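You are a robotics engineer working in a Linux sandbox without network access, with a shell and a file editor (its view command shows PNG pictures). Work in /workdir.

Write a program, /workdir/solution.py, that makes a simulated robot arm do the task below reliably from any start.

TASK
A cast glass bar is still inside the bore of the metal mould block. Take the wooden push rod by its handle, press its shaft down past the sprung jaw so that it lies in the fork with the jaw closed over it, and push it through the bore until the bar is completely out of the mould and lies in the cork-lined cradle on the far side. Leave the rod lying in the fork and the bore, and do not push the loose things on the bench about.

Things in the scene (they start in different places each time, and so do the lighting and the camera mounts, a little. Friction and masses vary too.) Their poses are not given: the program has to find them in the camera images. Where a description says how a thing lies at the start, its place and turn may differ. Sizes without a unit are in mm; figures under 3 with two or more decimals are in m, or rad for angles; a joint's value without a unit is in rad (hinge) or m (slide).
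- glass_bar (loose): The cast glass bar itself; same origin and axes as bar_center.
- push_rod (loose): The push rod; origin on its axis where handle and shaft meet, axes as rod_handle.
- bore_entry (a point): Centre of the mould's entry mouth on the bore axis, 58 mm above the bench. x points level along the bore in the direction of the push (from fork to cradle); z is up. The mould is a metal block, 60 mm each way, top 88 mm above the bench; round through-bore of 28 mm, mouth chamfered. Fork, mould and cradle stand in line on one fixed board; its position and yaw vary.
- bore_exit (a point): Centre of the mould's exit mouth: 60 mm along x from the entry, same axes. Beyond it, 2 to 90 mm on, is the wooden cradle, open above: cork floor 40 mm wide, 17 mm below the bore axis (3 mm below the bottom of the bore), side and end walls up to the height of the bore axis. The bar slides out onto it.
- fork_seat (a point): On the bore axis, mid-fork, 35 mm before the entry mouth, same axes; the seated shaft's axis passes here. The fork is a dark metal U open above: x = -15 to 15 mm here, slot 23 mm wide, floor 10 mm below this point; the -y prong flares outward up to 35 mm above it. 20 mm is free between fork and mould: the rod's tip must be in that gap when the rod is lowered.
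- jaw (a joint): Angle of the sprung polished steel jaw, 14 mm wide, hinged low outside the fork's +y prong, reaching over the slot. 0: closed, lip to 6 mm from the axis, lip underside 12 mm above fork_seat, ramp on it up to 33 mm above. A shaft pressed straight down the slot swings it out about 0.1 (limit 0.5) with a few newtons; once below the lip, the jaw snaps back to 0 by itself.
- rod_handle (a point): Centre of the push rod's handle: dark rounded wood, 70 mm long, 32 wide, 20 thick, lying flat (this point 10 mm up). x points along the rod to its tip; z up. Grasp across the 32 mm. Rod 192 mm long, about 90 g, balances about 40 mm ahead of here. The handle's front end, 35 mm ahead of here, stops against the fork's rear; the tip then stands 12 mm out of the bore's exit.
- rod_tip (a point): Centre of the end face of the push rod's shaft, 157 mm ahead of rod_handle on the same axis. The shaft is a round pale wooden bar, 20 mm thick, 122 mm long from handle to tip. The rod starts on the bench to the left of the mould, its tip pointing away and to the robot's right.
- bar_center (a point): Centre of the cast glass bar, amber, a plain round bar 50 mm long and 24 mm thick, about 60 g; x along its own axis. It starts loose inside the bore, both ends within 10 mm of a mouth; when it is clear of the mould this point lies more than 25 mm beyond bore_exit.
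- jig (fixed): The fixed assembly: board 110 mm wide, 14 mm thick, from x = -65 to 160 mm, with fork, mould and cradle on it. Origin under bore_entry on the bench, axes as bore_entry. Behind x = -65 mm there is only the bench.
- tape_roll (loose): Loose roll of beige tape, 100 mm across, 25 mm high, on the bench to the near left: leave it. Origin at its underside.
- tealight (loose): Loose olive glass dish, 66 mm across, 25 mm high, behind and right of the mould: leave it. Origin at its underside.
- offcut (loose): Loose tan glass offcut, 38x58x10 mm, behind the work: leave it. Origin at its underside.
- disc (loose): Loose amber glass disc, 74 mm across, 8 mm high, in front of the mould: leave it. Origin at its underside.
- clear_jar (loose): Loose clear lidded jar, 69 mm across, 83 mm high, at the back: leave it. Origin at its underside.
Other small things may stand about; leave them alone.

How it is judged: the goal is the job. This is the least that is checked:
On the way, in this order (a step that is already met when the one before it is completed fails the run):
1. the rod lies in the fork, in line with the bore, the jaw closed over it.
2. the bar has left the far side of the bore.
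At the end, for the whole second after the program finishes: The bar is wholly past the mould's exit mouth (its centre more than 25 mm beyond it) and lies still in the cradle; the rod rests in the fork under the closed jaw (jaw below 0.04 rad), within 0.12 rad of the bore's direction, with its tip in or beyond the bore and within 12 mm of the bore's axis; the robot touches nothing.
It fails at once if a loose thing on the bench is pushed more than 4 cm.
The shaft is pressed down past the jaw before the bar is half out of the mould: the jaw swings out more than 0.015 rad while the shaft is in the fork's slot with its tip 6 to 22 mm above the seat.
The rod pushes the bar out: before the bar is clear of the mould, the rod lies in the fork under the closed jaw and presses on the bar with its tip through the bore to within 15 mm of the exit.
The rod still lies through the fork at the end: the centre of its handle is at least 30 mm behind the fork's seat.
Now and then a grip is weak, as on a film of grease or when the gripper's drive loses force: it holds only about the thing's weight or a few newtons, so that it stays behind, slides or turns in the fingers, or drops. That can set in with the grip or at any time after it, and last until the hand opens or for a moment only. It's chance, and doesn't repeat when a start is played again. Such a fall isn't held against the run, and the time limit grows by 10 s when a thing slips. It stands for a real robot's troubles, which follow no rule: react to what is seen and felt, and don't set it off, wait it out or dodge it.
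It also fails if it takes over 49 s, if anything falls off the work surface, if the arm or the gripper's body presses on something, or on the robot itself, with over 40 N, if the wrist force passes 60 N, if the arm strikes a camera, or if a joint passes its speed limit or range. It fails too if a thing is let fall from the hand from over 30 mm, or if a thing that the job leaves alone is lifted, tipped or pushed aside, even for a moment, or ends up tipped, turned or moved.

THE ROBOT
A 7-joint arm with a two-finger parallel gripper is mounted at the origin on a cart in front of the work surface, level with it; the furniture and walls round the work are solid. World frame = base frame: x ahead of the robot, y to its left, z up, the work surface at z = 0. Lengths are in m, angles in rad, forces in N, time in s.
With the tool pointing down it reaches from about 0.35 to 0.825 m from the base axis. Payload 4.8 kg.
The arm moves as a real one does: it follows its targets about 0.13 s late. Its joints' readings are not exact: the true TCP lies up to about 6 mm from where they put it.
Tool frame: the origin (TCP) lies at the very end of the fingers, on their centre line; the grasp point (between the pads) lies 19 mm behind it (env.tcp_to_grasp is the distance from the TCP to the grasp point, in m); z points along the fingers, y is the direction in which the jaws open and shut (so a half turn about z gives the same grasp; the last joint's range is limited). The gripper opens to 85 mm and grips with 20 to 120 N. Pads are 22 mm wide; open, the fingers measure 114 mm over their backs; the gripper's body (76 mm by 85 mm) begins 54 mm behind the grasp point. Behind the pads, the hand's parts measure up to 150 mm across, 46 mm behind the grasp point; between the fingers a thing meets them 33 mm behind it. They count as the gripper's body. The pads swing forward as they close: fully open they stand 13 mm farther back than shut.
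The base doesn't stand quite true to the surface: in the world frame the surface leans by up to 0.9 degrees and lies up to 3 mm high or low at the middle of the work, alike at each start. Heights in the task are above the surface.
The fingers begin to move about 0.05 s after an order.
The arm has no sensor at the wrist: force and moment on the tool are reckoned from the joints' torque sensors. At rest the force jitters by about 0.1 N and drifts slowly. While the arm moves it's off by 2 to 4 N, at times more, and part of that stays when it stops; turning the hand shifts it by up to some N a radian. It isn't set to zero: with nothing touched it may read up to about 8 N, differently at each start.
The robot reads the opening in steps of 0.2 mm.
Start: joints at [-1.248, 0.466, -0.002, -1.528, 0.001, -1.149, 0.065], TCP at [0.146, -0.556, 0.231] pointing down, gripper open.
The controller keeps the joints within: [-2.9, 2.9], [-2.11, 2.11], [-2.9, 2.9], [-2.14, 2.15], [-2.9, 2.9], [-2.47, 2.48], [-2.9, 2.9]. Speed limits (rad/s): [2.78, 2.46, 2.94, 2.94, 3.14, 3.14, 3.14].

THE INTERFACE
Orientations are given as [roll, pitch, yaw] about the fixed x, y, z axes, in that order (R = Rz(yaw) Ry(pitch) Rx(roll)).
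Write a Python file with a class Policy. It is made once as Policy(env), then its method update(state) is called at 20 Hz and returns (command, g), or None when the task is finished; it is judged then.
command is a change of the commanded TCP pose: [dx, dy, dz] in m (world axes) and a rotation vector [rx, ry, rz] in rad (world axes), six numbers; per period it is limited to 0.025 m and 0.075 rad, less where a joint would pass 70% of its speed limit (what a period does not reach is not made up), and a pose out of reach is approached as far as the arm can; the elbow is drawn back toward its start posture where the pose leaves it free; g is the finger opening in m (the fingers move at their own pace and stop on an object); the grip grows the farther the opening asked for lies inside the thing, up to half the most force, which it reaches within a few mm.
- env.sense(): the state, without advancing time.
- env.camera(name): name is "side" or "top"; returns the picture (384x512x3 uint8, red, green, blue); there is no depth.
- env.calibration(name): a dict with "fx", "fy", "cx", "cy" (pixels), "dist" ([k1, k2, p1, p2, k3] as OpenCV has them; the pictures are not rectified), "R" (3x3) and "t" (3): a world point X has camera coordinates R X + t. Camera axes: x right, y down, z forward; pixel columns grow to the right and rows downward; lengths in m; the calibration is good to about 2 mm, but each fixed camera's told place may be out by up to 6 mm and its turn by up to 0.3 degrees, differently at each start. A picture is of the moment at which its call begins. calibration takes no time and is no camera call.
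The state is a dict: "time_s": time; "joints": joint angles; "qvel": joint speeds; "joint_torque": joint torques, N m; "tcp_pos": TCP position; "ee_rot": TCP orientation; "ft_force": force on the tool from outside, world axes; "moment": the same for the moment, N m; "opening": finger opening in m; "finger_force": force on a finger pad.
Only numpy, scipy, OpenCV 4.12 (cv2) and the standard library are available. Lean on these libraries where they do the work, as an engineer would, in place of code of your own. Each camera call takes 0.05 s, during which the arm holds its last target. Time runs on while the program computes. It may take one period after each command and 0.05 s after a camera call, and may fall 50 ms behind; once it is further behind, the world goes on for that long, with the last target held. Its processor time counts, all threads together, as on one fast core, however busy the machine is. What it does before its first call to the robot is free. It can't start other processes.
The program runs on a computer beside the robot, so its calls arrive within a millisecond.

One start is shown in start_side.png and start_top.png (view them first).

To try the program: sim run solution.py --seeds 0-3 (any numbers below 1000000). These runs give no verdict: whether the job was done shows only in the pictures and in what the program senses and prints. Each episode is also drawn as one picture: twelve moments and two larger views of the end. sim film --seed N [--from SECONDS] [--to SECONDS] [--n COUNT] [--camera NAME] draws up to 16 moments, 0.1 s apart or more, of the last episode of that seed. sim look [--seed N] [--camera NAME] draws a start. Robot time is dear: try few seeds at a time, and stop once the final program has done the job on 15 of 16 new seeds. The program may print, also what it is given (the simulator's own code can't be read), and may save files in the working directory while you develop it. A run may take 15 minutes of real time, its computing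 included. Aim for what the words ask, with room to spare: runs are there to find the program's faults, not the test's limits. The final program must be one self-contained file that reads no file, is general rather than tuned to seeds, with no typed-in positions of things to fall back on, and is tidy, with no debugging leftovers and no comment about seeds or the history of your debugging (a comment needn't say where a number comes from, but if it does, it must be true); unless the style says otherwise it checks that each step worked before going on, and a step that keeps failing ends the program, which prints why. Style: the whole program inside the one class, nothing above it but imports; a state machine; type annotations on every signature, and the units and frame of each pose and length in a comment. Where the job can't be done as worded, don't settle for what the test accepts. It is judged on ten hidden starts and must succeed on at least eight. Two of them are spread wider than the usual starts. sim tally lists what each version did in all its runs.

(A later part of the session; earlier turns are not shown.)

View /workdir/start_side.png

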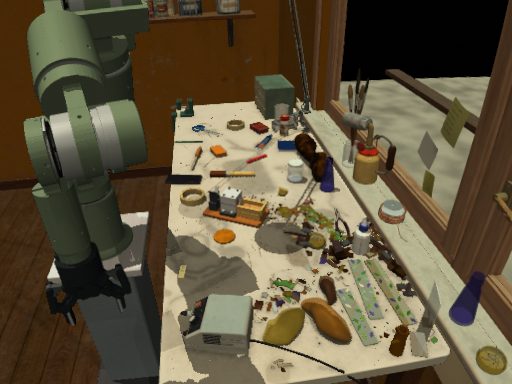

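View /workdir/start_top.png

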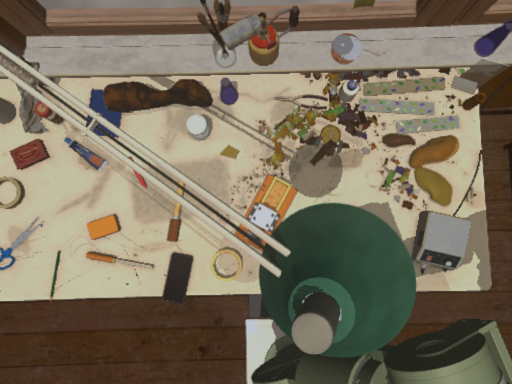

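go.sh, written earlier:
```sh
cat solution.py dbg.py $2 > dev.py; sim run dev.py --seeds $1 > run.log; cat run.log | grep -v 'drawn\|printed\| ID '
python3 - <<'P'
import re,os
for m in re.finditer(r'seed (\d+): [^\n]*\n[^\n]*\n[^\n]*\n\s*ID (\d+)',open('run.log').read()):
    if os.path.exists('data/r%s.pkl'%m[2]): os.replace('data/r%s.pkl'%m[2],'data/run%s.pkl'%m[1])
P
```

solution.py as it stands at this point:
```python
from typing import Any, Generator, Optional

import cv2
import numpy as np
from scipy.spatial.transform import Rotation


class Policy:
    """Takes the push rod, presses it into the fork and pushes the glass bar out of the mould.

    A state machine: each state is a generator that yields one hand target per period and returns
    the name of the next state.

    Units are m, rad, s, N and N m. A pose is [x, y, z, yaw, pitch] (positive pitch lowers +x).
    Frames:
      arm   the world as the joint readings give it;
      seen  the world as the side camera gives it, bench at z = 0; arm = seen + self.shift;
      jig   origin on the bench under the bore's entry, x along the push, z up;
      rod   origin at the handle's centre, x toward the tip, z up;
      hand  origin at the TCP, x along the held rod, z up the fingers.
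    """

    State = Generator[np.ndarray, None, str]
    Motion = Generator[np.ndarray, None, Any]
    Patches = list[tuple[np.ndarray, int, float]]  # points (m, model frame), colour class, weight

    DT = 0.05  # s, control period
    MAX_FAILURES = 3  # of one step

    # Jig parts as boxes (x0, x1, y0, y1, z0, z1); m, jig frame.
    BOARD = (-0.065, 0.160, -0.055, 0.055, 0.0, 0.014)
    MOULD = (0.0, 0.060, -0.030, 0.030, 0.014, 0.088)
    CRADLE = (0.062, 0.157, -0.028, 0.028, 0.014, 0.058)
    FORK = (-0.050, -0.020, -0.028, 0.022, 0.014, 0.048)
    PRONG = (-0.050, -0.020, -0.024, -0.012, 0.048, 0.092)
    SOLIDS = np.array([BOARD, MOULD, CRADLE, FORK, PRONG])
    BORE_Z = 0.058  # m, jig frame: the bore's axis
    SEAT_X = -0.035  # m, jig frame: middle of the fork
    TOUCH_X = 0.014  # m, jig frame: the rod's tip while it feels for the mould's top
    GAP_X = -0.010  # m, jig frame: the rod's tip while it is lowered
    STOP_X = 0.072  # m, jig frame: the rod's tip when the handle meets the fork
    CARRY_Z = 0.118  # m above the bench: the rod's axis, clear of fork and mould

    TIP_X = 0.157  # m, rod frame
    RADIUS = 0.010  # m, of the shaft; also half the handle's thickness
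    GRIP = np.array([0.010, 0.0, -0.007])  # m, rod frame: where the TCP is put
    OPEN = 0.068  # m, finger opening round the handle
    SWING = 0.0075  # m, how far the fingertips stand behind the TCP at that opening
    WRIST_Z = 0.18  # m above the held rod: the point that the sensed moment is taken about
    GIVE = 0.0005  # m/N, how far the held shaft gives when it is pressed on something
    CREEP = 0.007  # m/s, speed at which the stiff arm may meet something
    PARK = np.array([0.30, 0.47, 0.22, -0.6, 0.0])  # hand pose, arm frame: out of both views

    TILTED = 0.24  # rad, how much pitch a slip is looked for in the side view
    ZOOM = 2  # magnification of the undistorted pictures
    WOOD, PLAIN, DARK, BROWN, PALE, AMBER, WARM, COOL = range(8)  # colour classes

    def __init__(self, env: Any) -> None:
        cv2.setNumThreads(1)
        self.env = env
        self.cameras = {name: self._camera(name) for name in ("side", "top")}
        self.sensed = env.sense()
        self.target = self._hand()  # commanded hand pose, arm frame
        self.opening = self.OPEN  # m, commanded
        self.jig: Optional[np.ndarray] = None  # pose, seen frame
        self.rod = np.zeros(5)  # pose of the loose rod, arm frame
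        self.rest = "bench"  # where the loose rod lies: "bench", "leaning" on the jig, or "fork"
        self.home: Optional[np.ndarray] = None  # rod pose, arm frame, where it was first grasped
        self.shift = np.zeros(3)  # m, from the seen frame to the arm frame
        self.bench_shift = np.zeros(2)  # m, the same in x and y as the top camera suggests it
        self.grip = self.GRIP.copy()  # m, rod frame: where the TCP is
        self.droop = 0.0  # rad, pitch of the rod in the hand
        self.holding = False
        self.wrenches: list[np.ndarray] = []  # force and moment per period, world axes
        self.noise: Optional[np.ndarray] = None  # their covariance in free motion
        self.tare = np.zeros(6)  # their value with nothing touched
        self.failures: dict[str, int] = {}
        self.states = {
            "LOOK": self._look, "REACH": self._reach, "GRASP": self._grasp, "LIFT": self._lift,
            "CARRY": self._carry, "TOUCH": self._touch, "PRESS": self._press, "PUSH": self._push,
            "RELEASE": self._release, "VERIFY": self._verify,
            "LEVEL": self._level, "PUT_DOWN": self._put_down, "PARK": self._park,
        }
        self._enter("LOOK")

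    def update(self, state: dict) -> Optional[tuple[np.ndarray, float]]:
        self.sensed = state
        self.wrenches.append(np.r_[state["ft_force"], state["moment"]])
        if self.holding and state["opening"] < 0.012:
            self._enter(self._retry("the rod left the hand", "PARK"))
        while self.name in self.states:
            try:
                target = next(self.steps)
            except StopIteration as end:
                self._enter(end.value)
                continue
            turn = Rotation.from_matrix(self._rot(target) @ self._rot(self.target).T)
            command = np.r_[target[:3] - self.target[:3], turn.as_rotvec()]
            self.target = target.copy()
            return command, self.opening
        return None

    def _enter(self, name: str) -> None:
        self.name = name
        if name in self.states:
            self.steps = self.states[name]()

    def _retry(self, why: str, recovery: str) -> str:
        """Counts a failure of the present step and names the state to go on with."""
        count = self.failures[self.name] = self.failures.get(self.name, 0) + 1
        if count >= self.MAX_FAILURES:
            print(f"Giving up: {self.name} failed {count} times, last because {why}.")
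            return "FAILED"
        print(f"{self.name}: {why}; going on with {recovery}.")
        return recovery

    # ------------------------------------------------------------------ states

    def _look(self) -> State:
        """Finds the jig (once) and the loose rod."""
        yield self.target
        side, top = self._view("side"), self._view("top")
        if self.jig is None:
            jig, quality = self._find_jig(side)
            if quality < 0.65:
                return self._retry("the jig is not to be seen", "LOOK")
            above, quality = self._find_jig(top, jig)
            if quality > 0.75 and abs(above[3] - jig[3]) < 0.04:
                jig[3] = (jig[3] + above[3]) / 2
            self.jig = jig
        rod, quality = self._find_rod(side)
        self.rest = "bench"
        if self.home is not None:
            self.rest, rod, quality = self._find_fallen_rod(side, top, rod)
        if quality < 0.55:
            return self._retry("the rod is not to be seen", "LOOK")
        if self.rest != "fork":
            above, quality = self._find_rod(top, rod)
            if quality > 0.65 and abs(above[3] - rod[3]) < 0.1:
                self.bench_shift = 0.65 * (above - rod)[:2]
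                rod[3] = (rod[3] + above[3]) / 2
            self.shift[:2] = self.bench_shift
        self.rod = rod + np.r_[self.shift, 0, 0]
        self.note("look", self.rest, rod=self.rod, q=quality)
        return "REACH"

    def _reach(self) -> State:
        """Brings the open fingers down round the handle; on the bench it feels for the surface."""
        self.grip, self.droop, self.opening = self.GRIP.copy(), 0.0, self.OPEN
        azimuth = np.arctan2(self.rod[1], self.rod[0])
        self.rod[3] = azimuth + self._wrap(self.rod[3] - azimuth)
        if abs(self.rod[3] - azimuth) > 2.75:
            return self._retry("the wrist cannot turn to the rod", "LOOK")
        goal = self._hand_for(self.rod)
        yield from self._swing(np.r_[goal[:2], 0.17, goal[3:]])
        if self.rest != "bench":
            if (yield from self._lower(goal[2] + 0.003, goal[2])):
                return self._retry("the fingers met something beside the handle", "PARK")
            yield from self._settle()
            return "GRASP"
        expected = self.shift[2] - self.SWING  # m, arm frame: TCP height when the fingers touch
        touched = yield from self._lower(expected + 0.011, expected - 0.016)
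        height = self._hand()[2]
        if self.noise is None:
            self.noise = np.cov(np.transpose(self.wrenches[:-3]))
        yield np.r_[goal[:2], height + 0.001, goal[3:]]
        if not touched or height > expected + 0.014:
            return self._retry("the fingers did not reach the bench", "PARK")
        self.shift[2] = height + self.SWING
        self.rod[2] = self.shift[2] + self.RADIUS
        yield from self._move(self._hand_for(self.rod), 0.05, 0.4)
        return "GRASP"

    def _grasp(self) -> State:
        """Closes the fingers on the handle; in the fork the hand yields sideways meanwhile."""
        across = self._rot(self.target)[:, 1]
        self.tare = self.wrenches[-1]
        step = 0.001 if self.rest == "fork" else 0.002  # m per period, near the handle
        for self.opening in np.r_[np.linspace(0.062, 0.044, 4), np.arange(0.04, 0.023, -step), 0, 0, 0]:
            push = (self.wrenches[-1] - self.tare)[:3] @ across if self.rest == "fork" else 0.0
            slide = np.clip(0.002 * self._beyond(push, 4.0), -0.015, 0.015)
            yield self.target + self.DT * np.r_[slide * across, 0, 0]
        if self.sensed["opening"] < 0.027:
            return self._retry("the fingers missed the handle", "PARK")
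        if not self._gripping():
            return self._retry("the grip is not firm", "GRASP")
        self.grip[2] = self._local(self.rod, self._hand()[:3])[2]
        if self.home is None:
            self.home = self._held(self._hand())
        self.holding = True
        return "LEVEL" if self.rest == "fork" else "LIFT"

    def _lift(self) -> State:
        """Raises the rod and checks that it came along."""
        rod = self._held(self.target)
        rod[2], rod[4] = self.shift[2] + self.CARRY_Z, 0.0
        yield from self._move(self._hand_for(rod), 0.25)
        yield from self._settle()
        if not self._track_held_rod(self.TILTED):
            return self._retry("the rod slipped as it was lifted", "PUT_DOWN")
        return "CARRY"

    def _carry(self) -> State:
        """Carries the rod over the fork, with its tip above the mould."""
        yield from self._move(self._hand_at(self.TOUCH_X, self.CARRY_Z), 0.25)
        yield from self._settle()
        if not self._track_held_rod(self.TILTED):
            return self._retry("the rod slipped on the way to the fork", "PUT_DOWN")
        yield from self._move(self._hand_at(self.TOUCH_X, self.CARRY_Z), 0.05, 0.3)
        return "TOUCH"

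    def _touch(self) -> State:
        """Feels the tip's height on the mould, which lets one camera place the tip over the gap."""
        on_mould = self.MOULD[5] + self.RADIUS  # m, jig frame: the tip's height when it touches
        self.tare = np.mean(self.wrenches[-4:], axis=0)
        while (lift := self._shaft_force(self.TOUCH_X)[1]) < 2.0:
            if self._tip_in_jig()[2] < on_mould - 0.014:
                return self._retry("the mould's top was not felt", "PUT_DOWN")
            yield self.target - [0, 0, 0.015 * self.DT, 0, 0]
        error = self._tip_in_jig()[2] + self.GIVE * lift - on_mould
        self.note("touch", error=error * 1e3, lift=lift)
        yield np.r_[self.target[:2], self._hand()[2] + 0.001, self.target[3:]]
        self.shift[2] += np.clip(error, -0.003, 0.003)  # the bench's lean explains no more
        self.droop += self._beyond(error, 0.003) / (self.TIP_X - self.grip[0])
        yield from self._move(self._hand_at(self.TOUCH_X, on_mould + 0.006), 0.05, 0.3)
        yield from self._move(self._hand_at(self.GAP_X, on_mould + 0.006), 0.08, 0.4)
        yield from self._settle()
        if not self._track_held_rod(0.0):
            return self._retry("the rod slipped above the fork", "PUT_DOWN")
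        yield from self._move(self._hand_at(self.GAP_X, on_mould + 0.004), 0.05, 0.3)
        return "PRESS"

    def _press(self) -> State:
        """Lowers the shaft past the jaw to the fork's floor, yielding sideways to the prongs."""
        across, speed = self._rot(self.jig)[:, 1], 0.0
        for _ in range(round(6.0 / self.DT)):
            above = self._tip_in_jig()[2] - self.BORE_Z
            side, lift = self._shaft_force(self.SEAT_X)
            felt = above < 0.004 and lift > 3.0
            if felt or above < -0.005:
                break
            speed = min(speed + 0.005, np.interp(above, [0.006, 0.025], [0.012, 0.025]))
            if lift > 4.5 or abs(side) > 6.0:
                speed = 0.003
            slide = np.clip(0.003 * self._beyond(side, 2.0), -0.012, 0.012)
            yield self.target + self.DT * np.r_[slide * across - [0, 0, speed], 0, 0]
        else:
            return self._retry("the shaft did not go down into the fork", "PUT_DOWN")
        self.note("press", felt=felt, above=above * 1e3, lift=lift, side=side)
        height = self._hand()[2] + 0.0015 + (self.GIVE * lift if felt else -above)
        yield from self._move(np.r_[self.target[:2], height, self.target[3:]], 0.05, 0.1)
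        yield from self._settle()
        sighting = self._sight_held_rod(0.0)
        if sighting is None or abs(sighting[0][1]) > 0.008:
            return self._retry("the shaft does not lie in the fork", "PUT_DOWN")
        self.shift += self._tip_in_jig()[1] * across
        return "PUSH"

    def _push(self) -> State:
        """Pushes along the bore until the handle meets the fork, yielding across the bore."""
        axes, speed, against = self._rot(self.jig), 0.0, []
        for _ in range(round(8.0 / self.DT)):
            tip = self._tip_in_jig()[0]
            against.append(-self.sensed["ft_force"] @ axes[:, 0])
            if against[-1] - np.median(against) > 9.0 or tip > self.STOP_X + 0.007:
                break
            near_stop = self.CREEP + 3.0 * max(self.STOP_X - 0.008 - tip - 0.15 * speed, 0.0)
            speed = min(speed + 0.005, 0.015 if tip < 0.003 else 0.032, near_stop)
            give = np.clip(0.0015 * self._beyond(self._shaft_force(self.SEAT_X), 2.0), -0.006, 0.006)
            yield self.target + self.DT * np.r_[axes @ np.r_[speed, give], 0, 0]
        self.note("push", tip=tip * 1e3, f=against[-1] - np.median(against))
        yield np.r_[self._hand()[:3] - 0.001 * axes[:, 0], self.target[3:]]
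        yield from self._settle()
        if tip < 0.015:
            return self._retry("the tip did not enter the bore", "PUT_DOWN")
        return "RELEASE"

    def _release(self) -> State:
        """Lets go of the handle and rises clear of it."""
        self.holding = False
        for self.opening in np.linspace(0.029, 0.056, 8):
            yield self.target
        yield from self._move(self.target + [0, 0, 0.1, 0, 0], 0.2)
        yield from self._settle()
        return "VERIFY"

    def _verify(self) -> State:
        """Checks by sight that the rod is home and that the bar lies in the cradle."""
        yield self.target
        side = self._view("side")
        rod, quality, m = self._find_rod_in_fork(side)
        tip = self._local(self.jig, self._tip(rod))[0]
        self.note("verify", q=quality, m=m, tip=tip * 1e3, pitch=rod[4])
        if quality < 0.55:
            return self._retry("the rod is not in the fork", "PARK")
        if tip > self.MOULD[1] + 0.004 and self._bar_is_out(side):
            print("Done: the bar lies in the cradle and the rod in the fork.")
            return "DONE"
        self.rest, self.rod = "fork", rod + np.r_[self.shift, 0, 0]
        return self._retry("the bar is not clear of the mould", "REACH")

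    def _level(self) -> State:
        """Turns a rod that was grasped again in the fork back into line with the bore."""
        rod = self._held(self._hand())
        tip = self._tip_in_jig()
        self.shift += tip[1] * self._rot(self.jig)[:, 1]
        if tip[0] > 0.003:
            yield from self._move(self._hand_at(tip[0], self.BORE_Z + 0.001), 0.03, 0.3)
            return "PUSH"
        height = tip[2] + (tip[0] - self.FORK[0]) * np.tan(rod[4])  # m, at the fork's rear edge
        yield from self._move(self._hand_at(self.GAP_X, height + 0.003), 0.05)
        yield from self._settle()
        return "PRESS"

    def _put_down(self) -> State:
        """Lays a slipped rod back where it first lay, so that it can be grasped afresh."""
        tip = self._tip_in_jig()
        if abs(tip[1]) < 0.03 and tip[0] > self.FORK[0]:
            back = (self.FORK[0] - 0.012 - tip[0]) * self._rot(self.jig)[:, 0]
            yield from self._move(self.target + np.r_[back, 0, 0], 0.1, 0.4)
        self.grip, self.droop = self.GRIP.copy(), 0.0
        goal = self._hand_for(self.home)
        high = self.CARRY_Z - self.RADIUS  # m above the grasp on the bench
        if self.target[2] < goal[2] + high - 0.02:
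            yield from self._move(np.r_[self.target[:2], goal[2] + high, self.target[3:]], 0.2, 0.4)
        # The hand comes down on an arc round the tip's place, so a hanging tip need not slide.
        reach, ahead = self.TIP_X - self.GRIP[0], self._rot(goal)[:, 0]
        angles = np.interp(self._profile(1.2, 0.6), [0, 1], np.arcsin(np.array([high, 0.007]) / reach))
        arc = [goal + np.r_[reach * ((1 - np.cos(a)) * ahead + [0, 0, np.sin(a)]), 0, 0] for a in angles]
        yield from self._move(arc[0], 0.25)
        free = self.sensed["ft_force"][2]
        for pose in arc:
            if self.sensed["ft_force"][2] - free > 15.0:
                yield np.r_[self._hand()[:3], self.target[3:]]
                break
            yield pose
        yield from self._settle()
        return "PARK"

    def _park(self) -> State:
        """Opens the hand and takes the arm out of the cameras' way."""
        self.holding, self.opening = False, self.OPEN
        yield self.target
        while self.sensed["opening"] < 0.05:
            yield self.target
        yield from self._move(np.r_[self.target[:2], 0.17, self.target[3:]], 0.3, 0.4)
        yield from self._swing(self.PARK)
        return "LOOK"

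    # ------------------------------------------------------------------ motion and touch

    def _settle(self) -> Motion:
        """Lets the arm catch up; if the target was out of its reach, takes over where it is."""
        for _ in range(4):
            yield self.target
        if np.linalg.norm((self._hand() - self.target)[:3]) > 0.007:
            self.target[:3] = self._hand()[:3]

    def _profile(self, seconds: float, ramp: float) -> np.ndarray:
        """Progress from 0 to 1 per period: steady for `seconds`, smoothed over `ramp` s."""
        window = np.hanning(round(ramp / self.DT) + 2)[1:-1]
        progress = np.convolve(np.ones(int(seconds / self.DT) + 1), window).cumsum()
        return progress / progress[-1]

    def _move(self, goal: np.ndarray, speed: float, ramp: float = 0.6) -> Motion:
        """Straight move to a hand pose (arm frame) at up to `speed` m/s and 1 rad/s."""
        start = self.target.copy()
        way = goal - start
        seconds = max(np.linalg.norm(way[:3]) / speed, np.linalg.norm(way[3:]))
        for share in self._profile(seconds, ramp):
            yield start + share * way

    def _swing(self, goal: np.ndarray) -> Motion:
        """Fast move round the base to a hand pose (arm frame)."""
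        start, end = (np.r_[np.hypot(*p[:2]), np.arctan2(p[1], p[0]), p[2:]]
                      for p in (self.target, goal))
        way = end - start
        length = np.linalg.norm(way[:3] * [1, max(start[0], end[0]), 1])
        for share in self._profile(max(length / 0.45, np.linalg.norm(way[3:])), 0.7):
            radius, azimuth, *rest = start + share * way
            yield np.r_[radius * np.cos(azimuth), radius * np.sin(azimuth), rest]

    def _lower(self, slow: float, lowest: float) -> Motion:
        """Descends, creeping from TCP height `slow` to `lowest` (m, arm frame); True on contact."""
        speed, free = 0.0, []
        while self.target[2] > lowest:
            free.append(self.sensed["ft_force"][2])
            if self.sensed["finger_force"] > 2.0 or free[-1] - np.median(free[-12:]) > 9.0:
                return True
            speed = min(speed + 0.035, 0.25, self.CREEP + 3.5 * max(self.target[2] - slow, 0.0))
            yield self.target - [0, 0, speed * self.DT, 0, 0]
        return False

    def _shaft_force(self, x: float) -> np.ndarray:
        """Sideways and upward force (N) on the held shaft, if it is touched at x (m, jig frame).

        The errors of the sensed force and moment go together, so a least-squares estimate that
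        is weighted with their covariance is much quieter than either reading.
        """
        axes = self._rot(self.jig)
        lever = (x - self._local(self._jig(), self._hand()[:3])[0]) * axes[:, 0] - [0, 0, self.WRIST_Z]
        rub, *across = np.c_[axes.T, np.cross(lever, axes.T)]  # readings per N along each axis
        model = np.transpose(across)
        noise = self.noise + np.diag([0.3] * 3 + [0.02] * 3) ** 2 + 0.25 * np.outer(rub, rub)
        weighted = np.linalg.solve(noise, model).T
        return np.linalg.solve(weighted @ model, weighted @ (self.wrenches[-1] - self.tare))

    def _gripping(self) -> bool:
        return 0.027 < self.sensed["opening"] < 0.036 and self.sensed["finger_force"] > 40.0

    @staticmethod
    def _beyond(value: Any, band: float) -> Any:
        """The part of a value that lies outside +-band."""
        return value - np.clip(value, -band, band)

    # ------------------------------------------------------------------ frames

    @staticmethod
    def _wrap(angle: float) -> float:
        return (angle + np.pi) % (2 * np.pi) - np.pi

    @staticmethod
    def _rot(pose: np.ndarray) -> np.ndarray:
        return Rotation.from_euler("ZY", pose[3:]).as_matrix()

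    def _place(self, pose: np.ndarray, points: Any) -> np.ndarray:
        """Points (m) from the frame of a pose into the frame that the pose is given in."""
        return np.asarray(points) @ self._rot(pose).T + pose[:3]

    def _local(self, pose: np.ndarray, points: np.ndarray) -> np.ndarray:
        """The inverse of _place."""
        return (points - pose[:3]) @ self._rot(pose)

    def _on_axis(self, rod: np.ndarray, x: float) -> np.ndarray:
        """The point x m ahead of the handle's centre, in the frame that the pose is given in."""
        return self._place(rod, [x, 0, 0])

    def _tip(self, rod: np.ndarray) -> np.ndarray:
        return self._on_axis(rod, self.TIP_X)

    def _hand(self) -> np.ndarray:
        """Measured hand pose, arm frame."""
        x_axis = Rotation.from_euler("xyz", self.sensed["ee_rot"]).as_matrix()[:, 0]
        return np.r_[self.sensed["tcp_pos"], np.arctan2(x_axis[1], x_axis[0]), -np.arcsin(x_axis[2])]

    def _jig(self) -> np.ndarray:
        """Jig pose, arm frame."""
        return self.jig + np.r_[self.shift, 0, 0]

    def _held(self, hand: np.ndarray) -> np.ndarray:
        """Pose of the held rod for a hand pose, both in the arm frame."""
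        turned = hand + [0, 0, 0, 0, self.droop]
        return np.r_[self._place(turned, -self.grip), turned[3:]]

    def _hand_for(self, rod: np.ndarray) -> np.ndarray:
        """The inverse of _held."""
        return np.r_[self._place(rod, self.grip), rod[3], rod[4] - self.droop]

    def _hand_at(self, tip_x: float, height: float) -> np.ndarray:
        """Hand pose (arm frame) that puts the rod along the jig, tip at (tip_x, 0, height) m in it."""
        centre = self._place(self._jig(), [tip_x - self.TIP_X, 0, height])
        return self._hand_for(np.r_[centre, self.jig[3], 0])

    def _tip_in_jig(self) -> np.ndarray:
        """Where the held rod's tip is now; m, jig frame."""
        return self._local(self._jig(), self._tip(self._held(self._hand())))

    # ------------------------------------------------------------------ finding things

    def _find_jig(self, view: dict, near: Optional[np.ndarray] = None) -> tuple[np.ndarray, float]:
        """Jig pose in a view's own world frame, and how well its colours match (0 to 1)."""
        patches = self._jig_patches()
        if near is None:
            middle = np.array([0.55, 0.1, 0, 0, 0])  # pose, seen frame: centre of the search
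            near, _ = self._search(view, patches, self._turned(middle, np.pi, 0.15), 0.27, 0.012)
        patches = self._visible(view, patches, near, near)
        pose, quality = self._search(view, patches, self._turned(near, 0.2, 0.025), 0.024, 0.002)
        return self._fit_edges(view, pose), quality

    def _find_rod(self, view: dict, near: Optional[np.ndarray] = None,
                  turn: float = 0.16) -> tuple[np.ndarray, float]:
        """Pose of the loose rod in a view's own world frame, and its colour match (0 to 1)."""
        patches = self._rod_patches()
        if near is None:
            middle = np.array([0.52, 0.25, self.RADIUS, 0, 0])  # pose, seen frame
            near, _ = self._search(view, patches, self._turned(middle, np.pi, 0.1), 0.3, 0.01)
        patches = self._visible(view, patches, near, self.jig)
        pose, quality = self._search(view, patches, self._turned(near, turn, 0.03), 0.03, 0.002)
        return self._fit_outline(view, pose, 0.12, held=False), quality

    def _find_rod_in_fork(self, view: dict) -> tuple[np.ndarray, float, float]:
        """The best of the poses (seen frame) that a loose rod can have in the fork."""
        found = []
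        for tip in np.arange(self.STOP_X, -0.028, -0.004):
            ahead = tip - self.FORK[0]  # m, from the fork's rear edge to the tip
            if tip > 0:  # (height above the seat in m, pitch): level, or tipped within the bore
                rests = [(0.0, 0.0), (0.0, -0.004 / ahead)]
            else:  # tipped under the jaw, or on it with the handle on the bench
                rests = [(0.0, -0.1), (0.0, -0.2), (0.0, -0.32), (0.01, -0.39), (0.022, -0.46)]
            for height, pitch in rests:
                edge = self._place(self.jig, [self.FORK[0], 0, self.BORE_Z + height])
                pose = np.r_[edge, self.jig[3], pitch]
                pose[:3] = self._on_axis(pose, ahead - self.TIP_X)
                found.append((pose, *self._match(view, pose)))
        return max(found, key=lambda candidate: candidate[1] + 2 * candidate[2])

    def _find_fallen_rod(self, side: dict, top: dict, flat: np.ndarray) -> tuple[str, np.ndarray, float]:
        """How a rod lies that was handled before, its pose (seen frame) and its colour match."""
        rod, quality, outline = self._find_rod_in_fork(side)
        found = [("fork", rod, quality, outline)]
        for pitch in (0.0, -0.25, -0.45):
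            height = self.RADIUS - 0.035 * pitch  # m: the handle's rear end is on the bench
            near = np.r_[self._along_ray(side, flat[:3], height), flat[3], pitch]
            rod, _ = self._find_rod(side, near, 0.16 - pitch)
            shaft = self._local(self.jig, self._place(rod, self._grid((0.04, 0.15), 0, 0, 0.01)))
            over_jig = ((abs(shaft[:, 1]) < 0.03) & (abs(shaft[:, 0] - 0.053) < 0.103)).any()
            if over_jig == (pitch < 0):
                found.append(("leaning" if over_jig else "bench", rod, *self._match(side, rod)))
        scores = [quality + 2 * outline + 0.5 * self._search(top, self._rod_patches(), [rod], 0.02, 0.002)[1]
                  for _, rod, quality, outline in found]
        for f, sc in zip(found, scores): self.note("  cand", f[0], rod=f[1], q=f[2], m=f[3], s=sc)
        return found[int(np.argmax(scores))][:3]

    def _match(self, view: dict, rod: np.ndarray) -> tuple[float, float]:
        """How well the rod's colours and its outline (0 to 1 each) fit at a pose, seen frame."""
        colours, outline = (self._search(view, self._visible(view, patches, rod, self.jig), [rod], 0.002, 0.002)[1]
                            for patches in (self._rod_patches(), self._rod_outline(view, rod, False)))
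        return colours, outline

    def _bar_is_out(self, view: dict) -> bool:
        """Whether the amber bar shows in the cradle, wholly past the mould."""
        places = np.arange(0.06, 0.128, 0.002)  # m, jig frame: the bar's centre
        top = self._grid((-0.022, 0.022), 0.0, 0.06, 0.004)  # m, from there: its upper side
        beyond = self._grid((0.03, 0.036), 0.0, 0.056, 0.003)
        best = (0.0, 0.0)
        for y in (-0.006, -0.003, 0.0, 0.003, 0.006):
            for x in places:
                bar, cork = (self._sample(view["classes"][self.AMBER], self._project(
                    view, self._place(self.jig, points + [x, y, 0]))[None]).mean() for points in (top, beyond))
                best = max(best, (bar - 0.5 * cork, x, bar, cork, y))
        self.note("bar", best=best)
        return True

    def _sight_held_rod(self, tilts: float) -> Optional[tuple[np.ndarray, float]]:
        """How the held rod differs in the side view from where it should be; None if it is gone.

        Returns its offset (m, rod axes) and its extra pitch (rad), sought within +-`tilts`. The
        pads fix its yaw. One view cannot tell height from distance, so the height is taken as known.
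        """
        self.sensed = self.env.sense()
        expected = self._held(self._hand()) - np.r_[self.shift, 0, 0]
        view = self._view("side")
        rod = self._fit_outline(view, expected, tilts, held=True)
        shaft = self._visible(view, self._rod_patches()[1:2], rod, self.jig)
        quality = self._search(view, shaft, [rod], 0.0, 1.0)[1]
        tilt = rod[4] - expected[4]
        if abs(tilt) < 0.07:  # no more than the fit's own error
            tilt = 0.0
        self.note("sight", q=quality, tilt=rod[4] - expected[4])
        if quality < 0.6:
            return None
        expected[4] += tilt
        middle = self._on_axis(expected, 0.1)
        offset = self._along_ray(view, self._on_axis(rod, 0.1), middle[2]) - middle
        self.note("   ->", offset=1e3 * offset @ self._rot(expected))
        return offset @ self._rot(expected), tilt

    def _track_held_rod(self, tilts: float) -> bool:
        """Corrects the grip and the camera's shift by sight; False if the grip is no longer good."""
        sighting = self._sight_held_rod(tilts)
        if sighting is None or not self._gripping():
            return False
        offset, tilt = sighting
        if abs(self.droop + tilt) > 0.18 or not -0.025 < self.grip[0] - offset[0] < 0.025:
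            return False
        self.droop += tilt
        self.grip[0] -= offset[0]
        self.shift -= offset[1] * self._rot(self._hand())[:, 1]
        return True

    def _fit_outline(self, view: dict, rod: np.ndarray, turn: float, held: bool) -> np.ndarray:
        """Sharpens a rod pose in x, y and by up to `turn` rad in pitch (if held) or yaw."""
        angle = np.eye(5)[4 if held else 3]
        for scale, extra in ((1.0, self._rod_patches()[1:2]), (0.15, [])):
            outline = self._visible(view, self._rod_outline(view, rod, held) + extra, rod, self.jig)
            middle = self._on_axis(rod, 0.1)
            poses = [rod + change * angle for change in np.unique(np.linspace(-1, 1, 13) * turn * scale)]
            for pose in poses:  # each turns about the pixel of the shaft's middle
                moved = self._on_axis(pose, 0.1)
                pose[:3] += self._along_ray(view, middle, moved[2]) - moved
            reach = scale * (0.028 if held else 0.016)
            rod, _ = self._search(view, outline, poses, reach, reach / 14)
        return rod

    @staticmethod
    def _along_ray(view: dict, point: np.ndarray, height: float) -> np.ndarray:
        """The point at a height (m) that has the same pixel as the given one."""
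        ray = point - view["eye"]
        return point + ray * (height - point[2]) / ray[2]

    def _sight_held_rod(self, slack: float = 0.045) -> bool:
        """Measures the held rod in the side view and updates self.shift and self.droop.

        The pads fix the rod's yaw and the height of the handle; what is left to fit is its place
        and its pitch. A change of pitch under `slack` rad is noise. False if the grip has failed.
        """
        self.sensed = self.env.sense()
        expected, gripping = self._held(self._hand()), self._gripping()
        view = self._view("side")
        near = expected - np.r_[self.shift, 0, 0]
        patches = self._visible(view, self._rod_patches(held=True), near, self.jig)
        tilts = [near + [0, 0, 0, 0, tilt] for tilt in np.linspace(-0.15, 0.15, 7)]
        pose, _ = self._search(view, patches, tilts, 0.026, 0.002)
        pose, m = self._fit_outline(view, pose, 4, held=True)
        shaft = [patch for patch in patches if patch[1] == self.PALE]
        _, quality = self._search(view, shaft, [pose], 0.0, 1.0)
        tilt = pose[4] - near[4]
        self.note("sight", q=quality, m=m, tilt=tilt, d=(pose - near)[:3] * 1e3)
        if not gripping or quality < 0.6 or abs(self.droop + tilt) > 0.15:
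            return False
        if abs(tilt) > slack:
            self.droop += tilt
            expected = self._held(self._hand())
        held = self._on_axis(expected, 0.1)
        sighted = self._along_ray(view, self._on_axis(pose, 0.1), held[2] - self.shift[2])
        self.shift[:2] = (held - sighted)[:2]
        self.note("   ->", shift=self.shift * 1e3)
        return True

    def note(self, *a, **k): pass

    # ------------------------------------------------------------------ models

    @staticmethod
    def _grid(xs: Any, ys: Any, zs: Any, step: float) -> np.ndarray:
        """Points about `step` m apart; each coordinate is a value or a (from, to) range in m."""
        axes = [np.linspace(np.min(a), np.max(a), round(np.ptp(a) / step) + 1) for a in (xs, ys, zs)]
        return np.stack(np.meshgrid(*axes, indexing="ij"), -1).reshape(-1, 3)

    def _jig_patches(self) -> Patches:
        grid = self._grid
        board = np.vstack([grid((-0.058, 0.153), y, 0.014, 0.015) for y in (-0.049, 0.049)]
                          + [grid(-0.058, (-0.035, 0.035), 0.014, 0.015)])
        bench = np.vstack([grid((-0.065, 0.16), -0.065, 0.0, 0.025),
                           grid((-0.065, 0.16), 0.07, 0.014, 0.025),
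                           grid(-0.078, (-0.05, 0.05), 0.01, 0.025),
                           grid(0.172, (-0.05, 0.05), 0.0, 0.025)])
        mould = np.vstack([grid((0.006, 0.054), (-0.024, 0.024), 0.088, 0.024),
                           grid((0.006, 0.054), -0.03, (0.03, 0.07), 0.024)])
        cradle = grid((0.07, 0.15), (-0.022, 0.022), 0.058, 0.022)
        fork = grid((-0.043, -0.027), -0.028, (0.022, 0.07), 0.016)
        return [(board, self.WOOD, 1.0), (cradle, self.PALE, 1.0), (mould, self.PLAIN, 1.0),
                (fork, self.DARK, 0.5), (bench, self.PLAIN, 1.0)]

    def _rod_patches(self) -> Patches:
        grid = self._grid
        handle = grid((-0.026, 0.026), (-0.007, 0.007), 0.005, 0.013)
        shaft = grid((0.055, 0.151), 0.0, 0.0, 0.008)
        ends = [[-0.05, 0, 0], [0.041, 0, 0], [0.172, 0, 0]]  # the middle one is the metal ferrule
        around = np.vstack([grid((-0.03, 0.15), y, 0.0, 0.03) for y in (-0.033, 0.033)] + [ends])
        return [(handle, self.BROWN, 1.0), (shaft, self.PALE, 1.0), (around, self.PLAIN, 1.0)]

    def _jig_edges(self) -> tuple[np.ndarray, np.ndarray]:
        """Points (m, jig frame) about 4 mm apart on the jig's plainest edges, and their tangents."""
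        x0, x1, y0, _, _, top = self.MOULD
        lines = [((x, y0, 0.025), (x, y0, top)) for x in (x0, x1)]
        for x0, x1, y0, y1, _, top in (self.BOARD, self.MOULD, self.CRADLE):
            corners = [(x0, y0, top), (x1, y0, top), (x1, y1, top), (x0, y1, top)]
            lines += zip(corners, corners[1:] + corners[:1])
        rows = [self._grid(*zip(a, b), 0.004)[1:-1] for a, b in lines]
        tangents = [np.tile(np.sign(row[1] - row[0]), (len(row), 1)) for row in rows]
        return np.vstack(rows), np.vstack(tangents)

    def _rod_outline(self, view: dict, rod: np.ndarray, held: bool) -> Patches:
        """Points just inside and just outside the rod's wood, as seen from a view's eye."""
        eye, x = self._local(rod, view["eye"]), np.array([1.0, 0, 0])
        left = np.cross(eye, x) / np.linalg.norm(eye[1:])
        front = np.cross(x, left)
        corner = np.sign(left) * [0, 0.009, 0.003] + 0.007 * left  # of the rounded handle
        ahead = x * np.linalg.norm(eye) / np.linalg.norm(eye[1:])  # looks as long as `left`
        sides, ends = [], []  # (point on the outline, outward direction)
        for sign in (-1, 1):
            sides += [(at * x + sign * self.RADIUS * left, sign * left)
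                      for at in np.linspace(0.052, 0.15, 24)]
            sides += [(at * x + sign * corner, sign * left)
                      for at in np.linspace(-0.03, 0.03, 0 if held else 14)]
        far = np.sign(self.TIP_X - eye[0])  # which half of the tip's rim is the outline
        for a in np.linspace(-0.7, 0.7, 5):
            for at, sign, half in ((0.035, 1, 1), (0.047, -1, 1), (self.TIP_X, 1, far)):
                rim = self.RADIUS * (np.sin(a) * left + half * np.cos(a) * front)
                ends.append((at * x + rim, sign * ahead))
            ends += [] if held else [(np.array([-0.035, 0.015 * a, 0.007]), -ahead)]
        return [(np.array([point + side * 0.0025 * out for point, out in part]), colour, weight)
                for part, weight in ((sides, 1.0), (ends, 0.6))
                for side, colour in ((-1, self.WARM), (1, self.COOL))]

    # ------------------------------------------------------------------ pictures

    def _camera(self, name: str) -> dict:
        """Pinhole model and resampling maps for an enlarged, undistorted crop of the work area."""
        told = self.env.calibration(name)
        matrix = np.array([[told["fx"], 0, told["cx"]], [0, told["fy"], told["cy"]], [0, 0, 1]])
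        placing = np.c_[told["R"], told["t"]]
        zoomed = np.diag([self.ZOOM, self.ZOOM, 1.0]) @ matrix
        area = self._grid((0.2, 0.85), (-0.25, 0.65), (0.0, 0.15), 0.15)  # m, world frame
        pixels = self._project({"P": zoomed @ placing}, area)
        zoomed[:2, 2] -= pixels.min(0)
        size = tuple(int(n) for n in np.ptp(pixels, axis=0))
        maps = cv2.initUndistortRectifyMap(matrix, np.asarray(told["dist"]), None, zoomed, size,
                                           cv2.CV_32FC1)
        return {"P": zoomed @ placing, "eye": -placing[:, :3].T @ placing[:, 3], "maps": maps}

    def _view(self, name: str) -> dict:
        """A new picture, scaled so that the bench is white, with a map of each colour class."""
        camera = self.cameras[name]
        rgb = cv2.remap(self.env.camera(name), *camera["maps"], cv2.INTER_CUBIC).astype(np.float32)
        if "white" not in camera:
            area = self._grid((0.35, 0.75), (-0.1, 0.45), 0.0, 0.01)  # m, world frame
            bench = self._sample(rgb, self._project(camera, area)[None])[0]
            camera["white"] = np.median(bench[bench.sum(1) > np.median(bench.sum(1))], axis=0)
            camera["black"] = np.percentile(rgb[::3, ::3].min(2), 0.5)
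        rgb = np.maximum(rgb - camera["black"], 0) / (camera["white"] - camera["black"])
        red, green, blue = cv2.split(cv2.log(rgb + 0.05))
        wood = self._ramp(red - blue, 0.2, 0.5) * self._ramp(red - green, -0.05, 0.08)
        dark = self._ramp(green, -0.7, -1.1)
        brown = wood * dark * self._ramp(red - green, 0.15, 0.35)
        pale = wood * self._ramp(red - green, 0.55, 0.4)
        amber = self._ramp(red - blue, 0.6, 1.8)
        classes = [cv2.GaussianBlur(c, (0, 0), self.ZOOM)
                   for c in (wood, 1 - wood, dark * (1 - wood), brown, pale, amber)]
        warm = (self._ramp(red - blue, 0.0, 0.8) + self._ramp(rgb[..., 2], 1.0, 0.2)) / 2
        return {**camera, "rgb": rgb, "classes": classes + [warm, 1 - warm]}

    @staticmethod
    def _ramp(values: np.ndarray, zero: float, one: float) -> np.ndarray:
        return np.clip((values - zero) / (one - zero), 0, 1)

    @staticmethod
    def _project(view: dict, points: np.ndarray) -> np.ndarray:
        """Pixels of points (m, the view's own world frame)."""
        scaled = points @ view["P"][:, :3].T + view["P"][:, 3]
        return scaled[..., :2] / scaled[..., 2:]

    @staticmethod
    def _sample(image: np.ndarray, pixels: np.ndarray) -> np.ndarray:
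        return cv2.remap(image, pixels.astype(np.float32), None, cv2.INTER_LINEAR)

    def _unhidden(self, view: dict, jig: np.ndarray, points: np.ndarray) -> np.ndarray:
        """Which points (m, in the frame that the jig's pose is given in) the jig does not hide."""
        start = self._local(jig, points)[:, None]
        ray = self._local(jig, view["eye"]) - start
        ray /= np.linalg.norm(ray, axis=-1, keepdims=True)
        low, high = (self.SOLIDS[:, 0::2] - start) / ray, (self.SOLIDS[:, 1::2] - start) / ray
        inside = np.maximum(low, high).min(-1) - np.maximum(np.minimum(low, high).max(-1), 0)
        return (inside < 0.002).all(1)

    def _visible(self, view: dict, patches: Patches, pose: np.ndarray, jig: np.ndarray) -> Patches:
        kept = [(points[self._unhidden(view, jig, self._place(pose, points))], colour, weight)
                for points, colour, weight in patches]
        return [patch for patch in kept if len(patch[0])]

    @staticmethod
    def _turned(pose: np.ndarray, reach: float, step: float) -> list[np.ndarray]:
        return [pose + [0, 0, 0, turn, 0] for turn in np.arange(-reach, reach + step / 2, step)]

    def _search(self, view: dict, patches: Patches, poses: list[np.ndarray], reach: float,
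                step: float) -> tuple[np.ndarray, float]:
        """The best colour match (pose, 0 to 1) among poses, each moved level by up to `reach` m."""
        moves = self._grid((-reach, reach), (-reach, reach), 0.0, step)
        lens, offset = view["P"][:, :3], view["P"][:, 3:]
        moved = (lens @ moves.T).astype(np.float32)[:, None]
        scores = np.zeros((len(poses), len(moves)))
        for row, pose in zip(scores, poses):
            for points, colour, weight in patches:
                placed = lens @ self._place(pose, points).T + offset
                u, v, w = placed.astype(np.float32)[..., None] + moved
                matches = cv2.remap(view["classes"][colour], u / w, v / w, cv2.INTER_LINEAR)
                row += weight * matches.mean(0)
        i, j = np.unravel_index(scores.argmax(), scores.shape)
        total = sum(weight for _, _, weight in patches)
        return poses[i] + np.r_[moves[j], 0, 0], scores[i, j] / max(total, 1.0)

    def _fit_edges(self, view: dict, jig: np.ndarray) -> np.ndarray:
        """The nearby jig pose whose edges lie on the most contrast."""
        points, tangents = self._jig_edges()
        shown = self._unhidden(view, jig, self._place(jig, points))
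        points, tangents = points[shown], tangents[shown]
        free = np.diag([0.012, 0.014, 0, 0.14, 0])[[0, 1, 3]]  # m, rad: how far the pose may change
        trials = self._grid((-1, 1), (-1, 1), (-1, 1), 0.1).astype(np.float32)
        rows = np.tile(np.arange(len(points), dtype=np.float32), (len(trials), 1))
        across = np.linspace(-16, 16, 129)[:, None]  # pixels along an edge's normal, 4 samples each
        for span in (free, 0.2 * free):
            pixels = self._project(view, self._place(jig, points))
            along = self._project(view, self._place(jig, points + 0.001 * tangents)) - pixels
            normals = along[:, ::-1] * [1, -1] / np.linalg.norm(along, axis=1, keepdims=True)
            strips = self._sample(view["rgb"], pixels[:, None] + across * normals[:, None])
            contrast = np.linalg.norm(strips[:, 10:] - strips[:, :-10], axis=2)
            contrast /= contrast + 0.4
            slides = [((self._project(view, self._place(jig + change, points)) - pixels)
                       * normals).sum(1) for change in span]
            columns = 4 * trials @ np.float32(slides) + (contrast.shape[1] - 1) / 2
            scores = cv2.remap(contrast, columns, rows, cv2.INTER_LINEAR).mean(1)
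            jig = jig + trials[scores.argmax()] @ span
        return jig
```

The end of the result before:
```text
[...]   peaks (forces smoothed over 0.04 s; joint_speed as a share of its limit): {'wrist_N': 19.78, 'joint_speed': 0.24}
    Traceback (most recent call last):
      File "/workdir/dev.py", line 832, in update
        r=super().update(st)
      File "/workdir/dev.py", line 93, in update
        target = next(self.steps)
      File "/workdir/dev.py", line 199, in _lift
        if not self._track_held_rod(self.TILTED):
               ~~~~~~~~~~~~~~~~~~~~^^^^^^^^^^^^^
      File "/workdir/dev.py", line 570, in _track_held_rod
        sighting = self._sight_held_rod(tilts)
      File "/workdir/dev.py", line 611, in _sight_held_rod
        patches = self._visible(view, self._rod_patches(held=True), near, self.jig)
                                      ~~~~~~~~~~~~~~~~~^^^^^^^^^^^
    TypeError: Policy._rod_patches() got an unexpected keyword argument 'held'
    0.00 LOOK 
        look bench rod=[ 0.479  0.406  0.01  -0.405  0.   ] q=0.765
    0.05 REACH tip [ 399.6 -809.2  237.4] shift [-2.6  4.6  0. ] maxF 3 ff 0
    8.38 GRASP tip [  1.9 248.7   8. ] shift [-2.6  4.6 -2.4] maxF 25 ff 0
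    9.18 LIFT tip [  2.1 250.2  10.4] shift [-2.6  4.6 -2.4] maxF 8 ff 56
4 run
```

```bash
cd /workdir; python3 - <<'E'
s=open('solution.py').read()
i=s.rindex("    def _sight_held_rod");j=s.index("    def note")
s=s[:i]+s[j:]
open('solution.py','w').write(s)
E
grep -o "def [a-z_]*" solution.py | sort | uniq -d; bash go.sh 1-2
```

```text
seed 1: stopped at 17.80 s: the program stopped with an error, or used up its computing time (17.8 s, 0.4 s of it while the program computed)
  peaks (forces smoothed over 0.04 s; joint_speed as a share of its limit): {'wrist_N': 24.0, 'joint_speed': 0.24}
    Traceback (most recent call last):
    numpy._core._exceptions._UFuncOutputCastingError: Cannot cast ufunc 'multiply' output from dtype('float64') to dtype('bool') with casting rule 'same_kind'
    
    During handling of the above exception, another exception occurred:
    
    Traceback (most recent call last):
      File "/workdir/dev.py", line 803, in update
        r=super().update(st)
      File "/workdir/dev.py", line 93, in update
        target = next(self.steps)
      File "/workdir/dev.py", line 249, in _press
        self.note("press", felt=felt, above=above * 1e3, lift=lift, side=side)
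        ~~~~~~~~~^^^^^^^^^^^^^^^^^^^^^^^^^^^^^^^^^^^^^^^^^^^^^^^^^^^^^^^^^^^^^
      File "/workdir/dev.py", line 789, in note
        def note(s,*a,**k): print('   ',*a,*['%s=%s'%(n,np.round(v,3)) for n,v in k.items()])
                                                        ~~~~~~~~^^^^^
    numpy._core._exceptions._UFuncOutputCastingError: Cannot cast ufunc 'multiply' output from dtype('float64') to dtype('bool') with casting rule 'same_kind'
    0.00 LOOK 
        look bench rod=[ 0.549  0.278  0.01  -0.692  0.   ] q=0.842
    0.05 REACH tip [ 113.5 -831.8  237.4] shift [-5.  10.4  0. ] maxF 4 ff 0
    8.10 GRASP tip [ 83.9 169.5   7.7] shift [-5.  10.4 -4. ] maxF 28 ff 0
    8.90 LIFT tip [ 84.7 170.7  10.4] shift [-5.  10.4 -4. ] maxF 14 ff 61
        sight q=0.962 tilt=0.028
           -> offset=[ 0.342 -0.881 -0.001]
    10.10 CARRY tip [ 84.4 168.8 119.6] shift [-4.4 11.1 -4. ] maxF 20 ff 59
        sight q=0.983 tilt=0.028
           -> offset=[ 0.738  1.482 -0.002]
    12.10 TOUCH tip [ 14.8   0.5 118.9] shift [-5.2  9.8 -4. ] maxF 6 ff 59
        touch error=-0.261 lift=2.024
        sight q=0.977 tilt=0.0
           -> offset=[ 0.564 -0.363 -0.001]
    15.40 PRESS tip [ -8.4   0.4 105.7] shift [-5.  10.1 -4.3] maxF 5 ff 59
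seed 2: stopped at 18.80 s: the program stopped with an error, or used up its computing time (18.8 s, 0.4 s of it while the program computed)
  peaks (forces smoothed over 0.04 s; joint_speed as a share of its limit): {'wrist_N': 17.04, 'joint_speed': 0.23}
    Traceback (most recent call last):
    numpy._core._exceptions._UFuncOutputCastingError: Cannot cast ufunc 'multiply' output from dtype('float64') to dtype('bool') with casting rule 'same_kind'
    
    During handling of the above exception, another exception occurred:
    
    Traceback (most recent call last):
      File "/workdir/dev.py", line 803, in update
        r=super().update(st)
      File "/workdir/dev.py", line 93, in update
        target = next(self.steps)
      File "/workdir/dev.py", line 249, in _press
        self.note("press", felt=felt, above=above * 1e3, lift=lift, side=side)
        ~~~~~~~~~^^^^^^^^^^^^^^^^^^^^^^^^^^^^^^^^^^^^^^^^^^^^^^^^^^^^^^^^^^^^^
      File "/workdir/dev.py", line 789, in note
        def note(s,*a,**k): print('   ',*a,*['%s=%s'%(n,np.round(v,3)) for n,v in k.items()])
                                                        ~~~~~~~~^^^^^
    numpy._core._exceptions._UFuncOutputCastingError: Cannot cast ufunc 'multiply' output from dtype('float64') to dtype('bool') with casting rule 'same_kind'
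    0.00 LOOK 
        look bench rod=[ 0.491  0.457  0.01  -1.161  0.   ] q=0.854
    0.05 REACH tip [ 429.  -689.5  237.4] shift [ 1.7 -8.   0. ] maxF 3 ff 0
    8.45 GRASP tip [-257.6  139.3    7. ] shift [ 1.7 -8.  -2. ] maxF 17 ff 0
    9.25 LIFT tip [-257.8  140.9   10.1] shift [ 1.7 -8.  -2. ] maxF 9 ff 57
        sight q=0.915 tilt=0.028
           -> offset=[ 1.524  2.483 -0.002]
    10.45 CARRY tip [-257.   142.2  119.9] shift [-0.6 -9.  -2. ] maxF 7 ff 58
        sight q=0.978 tilt=0.018
           -> offset=[ 9.566  1.719 -0.008]
    13.05 TOUCH tip [ 15.6  -0.5 117.6] shift [-2.1 -9.9 -2. ] maxF 6 ff 65
        touch error=3.474 lift=2.151
        sight q=0.974 tilt=0.0
           -> offset=[-3.842  2.94   0.006]
    16.20 PRESS tip [-12.5   1.7 104.3] shift [ -4.6 -11.4   1. ] maxF 6 ff 65
2 run
```

```bash
cd /workdir; sed -i 's/np.round(v,3)/np.round(np.asarray(v,float),3)/' dbg.py; bash go.sh 0-2
```

```text
seed 0: ran (26.67 s, 0.57 s of it while the program computed)
  peaks (forces smoothed over 0.04 s; joint_speed as a share of its limit): {'wrist_N': 21.65, 'joint_speed': 0.24}
    0.00 LOOK 
        look bench rod=[ 0.469  0.445  0.01  -1.268  0.   ] q=0.924
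    0.05 REACH tip [ 610.8 -725.9  237.4] shift [ 4.7 -2.1  0. ] maxF 4 ff 0
    8.34 GRASP tip [-119.3   23.1    7.2] shift [ 4.7 -2.1 -1.9] maxF 19 ff 0
    9.14 LIFT tip [-119.6   24.6   10. ] shift [ 4.7 -2.1 -1.9] maxF 9 ff 58
        sight q=0.926 tilt=0.052
           -> offset=[ 5.281  1.895 -0.011]
    10.34 CARRY tip [-113.3   24.5  120. ] shift [ 2.9 -2.7 -1.9] maxF 8 ff 59
        sight q=0.951 tilt=0.04
           -> offset=[ 1.865 -0.288 -0.001]
    12.04 TOUCH tip [ 16.3  -0.6 119. ] shift [ 3.2 -2.6 -1.9] maxF 7 ff 59
        touch error=-3.996 lift=2.056
        sight q=0.943 tilt=0.0
           -> offset=[ 2.774 -3.346 -0.004]
    15.64 PRESS tip [ -9.2  -0.8 103.8] shift [ 6.2 -1.  -4.9] maxF 7 ff 59
        press felt=1.0 above=-1.37 lift=3.425 side=-0.501
        sight q=0.89 tilt=0.0
           -> offset=[-3.975  4.295  0.009]
    18.64 PUSH tip [-9.1  0.  56.9] shift [ 4.8 -1.8 -4.9] maxF 7 ff 58
        push tip=71.403 f=10.112
    23.44 RELEASE tip [71.4 -0.7 60.4] shift [ 4.8 -1.8 -4.9] maxF 15 ff 58
    25.14 VERIFY tip [ 71.   -1.3 162.4] shift [ 4.8 -1.8 -4.9] maxF 14 ff 0
        verify q=0.854 m=0.78 tip=68.0 pitch=0.0
        bar best=[ 0.841  0.106  0.923  0.163 -0.006]
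    Done: the bar lies in the cradle and the rod in the fork.
    25.19 DONE tip [ 71.1  -1.3 162.5] shift [ 4.8 -1.8 -4.9] maxF 6 ff 0
seed 1: ran (26.43 s, 0.58 s of it while the program computed)
  peaks (forces smoothed over 0.04 s; joint_speed as a share of its limit): {'wrist_N': 23.99, 'joint_speed': 0.24}
    0.00 LOOK 
        look bench rod=[ 0.549  0.278  0.01  -0.692  0.   ] q=0.842
    0.05 REACH tip [ 113.5 -831.8  237.4] shift [-5.  10.4  0. ] maxF 4 ff 0
    8.14 GRASP tip [ 83.9 169.5   7.7] shift [-5.  10.4 -4. ] maxF 28 ff 0
    8.94 LIFT tip [ 84.7 170.7  10.4] shift [-5.  10.4 -4. ] maxF 13 ff 61
        sight q=0.962 tilt=0.028
           -> offset=[ 0.342 -0.881 -0.001]
    10.14 CARRY tip [ 84.4 168.8 119.6] shift [-4.4 11.1 -4. ] maxF 19 ff 59
        sight q=0.982 tilt=0.028
           -> offset=[ 0.738  1.482 -0.002]
    12.14 TOUCH tip [ 14.8   0.5 118.9] shift [-5.2  9.8 -4. ] maxF 5 ff 59
        touch error=-0.165 lift=2.217
        sight q=0.978 tilt=0.0
           -> offset=[ 0.153 -0.258 -0.   ]
    15.44 PRESS tip [ -8.7   0.3 105.7] shift [-5.1 10.1 -4.2] maxF 4 ff 59
        press felt=1.0 above=-0.326 lift=3.92 side=0.38
        sight q=0.925 tilt=0.0
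           -> offset=[0.18  2.435 0.   ]
    18.34 PUSH tip [-10.9   0.   58.6] shift [-5.3  9.7 -4.2] maxF 6 ff 59
        push tip=71.785 f=10.297
    23.19 RELEASE tip [71.8  2.8 61.6] shift [-5.3  9.7 -4.2] maxF 11 ff 60
    24.89 VERIFY tip [ 70.7   2.  163.4] shift [-5.3  9.7 -4.2] maxF 11 ff 0
        verify q=0.852 m=0.729 tip=72.0 pitch=0.0
        bar best=[ 0.854  0.098  0.961  0.214 -0.003]
    Done: the bar lies in the cradle and the rod in the fork.
    24.94 DONE tip [ 70.7   1.9 163.2] shift [-5.3  9.7 -4.2] maxF 2 ff 0
seed 2: ran (26.46 s, 0.56 s of it while the program computed)
  peaks (forces smoothed over 0.04 s; joint_speed as a share of its limit): {'wrist_N': 17.05, 'joint_speed': 0.23}
    0.00 LOOK 
        look bench rod=[ 0.491  0.457  0.01  -1.161  0.   ] q=0.854
    0.05 REACH tip [ 429.  -689.5  237.4] shift [ 1.7 -8.   0. ] maxF 3 ff 0
    8.49 GRASP tip [-257.6  139.3    7. ] shift [ 1.7 -8.  -2. ] maxF 18 ff 0
    9.29 LIFT tip [-257.8  140.8   10.1] shift [ 1.7 -8.  -2. ] maxF 10 ff 43
        sight q=0.931 tilt=0.034
           -> offset=[ 5.941  4.892 -0.009]
    10.49 CARRY tip [-252.4  144.1  120. ] shift [ -2.8 -10.   -2. ] maxF 8 ff 65
        sight q=0.979 tilt=0.034
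           -> offset=[ 4.825 -1.199 -0.004]
    12.94 TOUCH tip [ 16.2  -0.5 119.3] shift [-1.8 -9.4 -2. ] maxF 7 ff 65
        touch error=3.407 lift=2.022
        sight q=0.975 tilt=0.0
           -> offset=[-3.41   2.687  0.005]
    16.04 PRESS tip [-12.2   1.6 104.5] shift [ -4.1 -10.8   1. ] maxF 6 ff 65
        press felt=1.0 above=-1.42 lift=3.317 side=-0.035
        sight q=0.952 tilt=0.0
           -> offset=[-2.188  3.592  0.003]
    19.04 PUSH tip [-9.   0.  57.2] shift [ -4.4 -10.9   1. ] maxF 6 ff 66
        push tip=67.697 f=9.677
    23.24 RELEASE tip [67.7  4.3 59.8] shift [ -4.4 -10.9   1. ] maxF 12 ff 65
    24.94 VERIFY tip [ 67.    4.3 162.1] shift [ -4.4 -10.9   1. ] maxF 10 ff 0
        verify q=0.889 m=0.774 tip=72.0 pitch=0.0
        bar best=[ 0.883  0.108  0.966  0.166 -0.006]
    Done: the bar lies in the cradle and the rod in the fork.
    24.99 DONE tip [ 67.    4.2 162.1] shift [ -4.4 -10.9   1. ] maxF 4 ff 0
3 run
```

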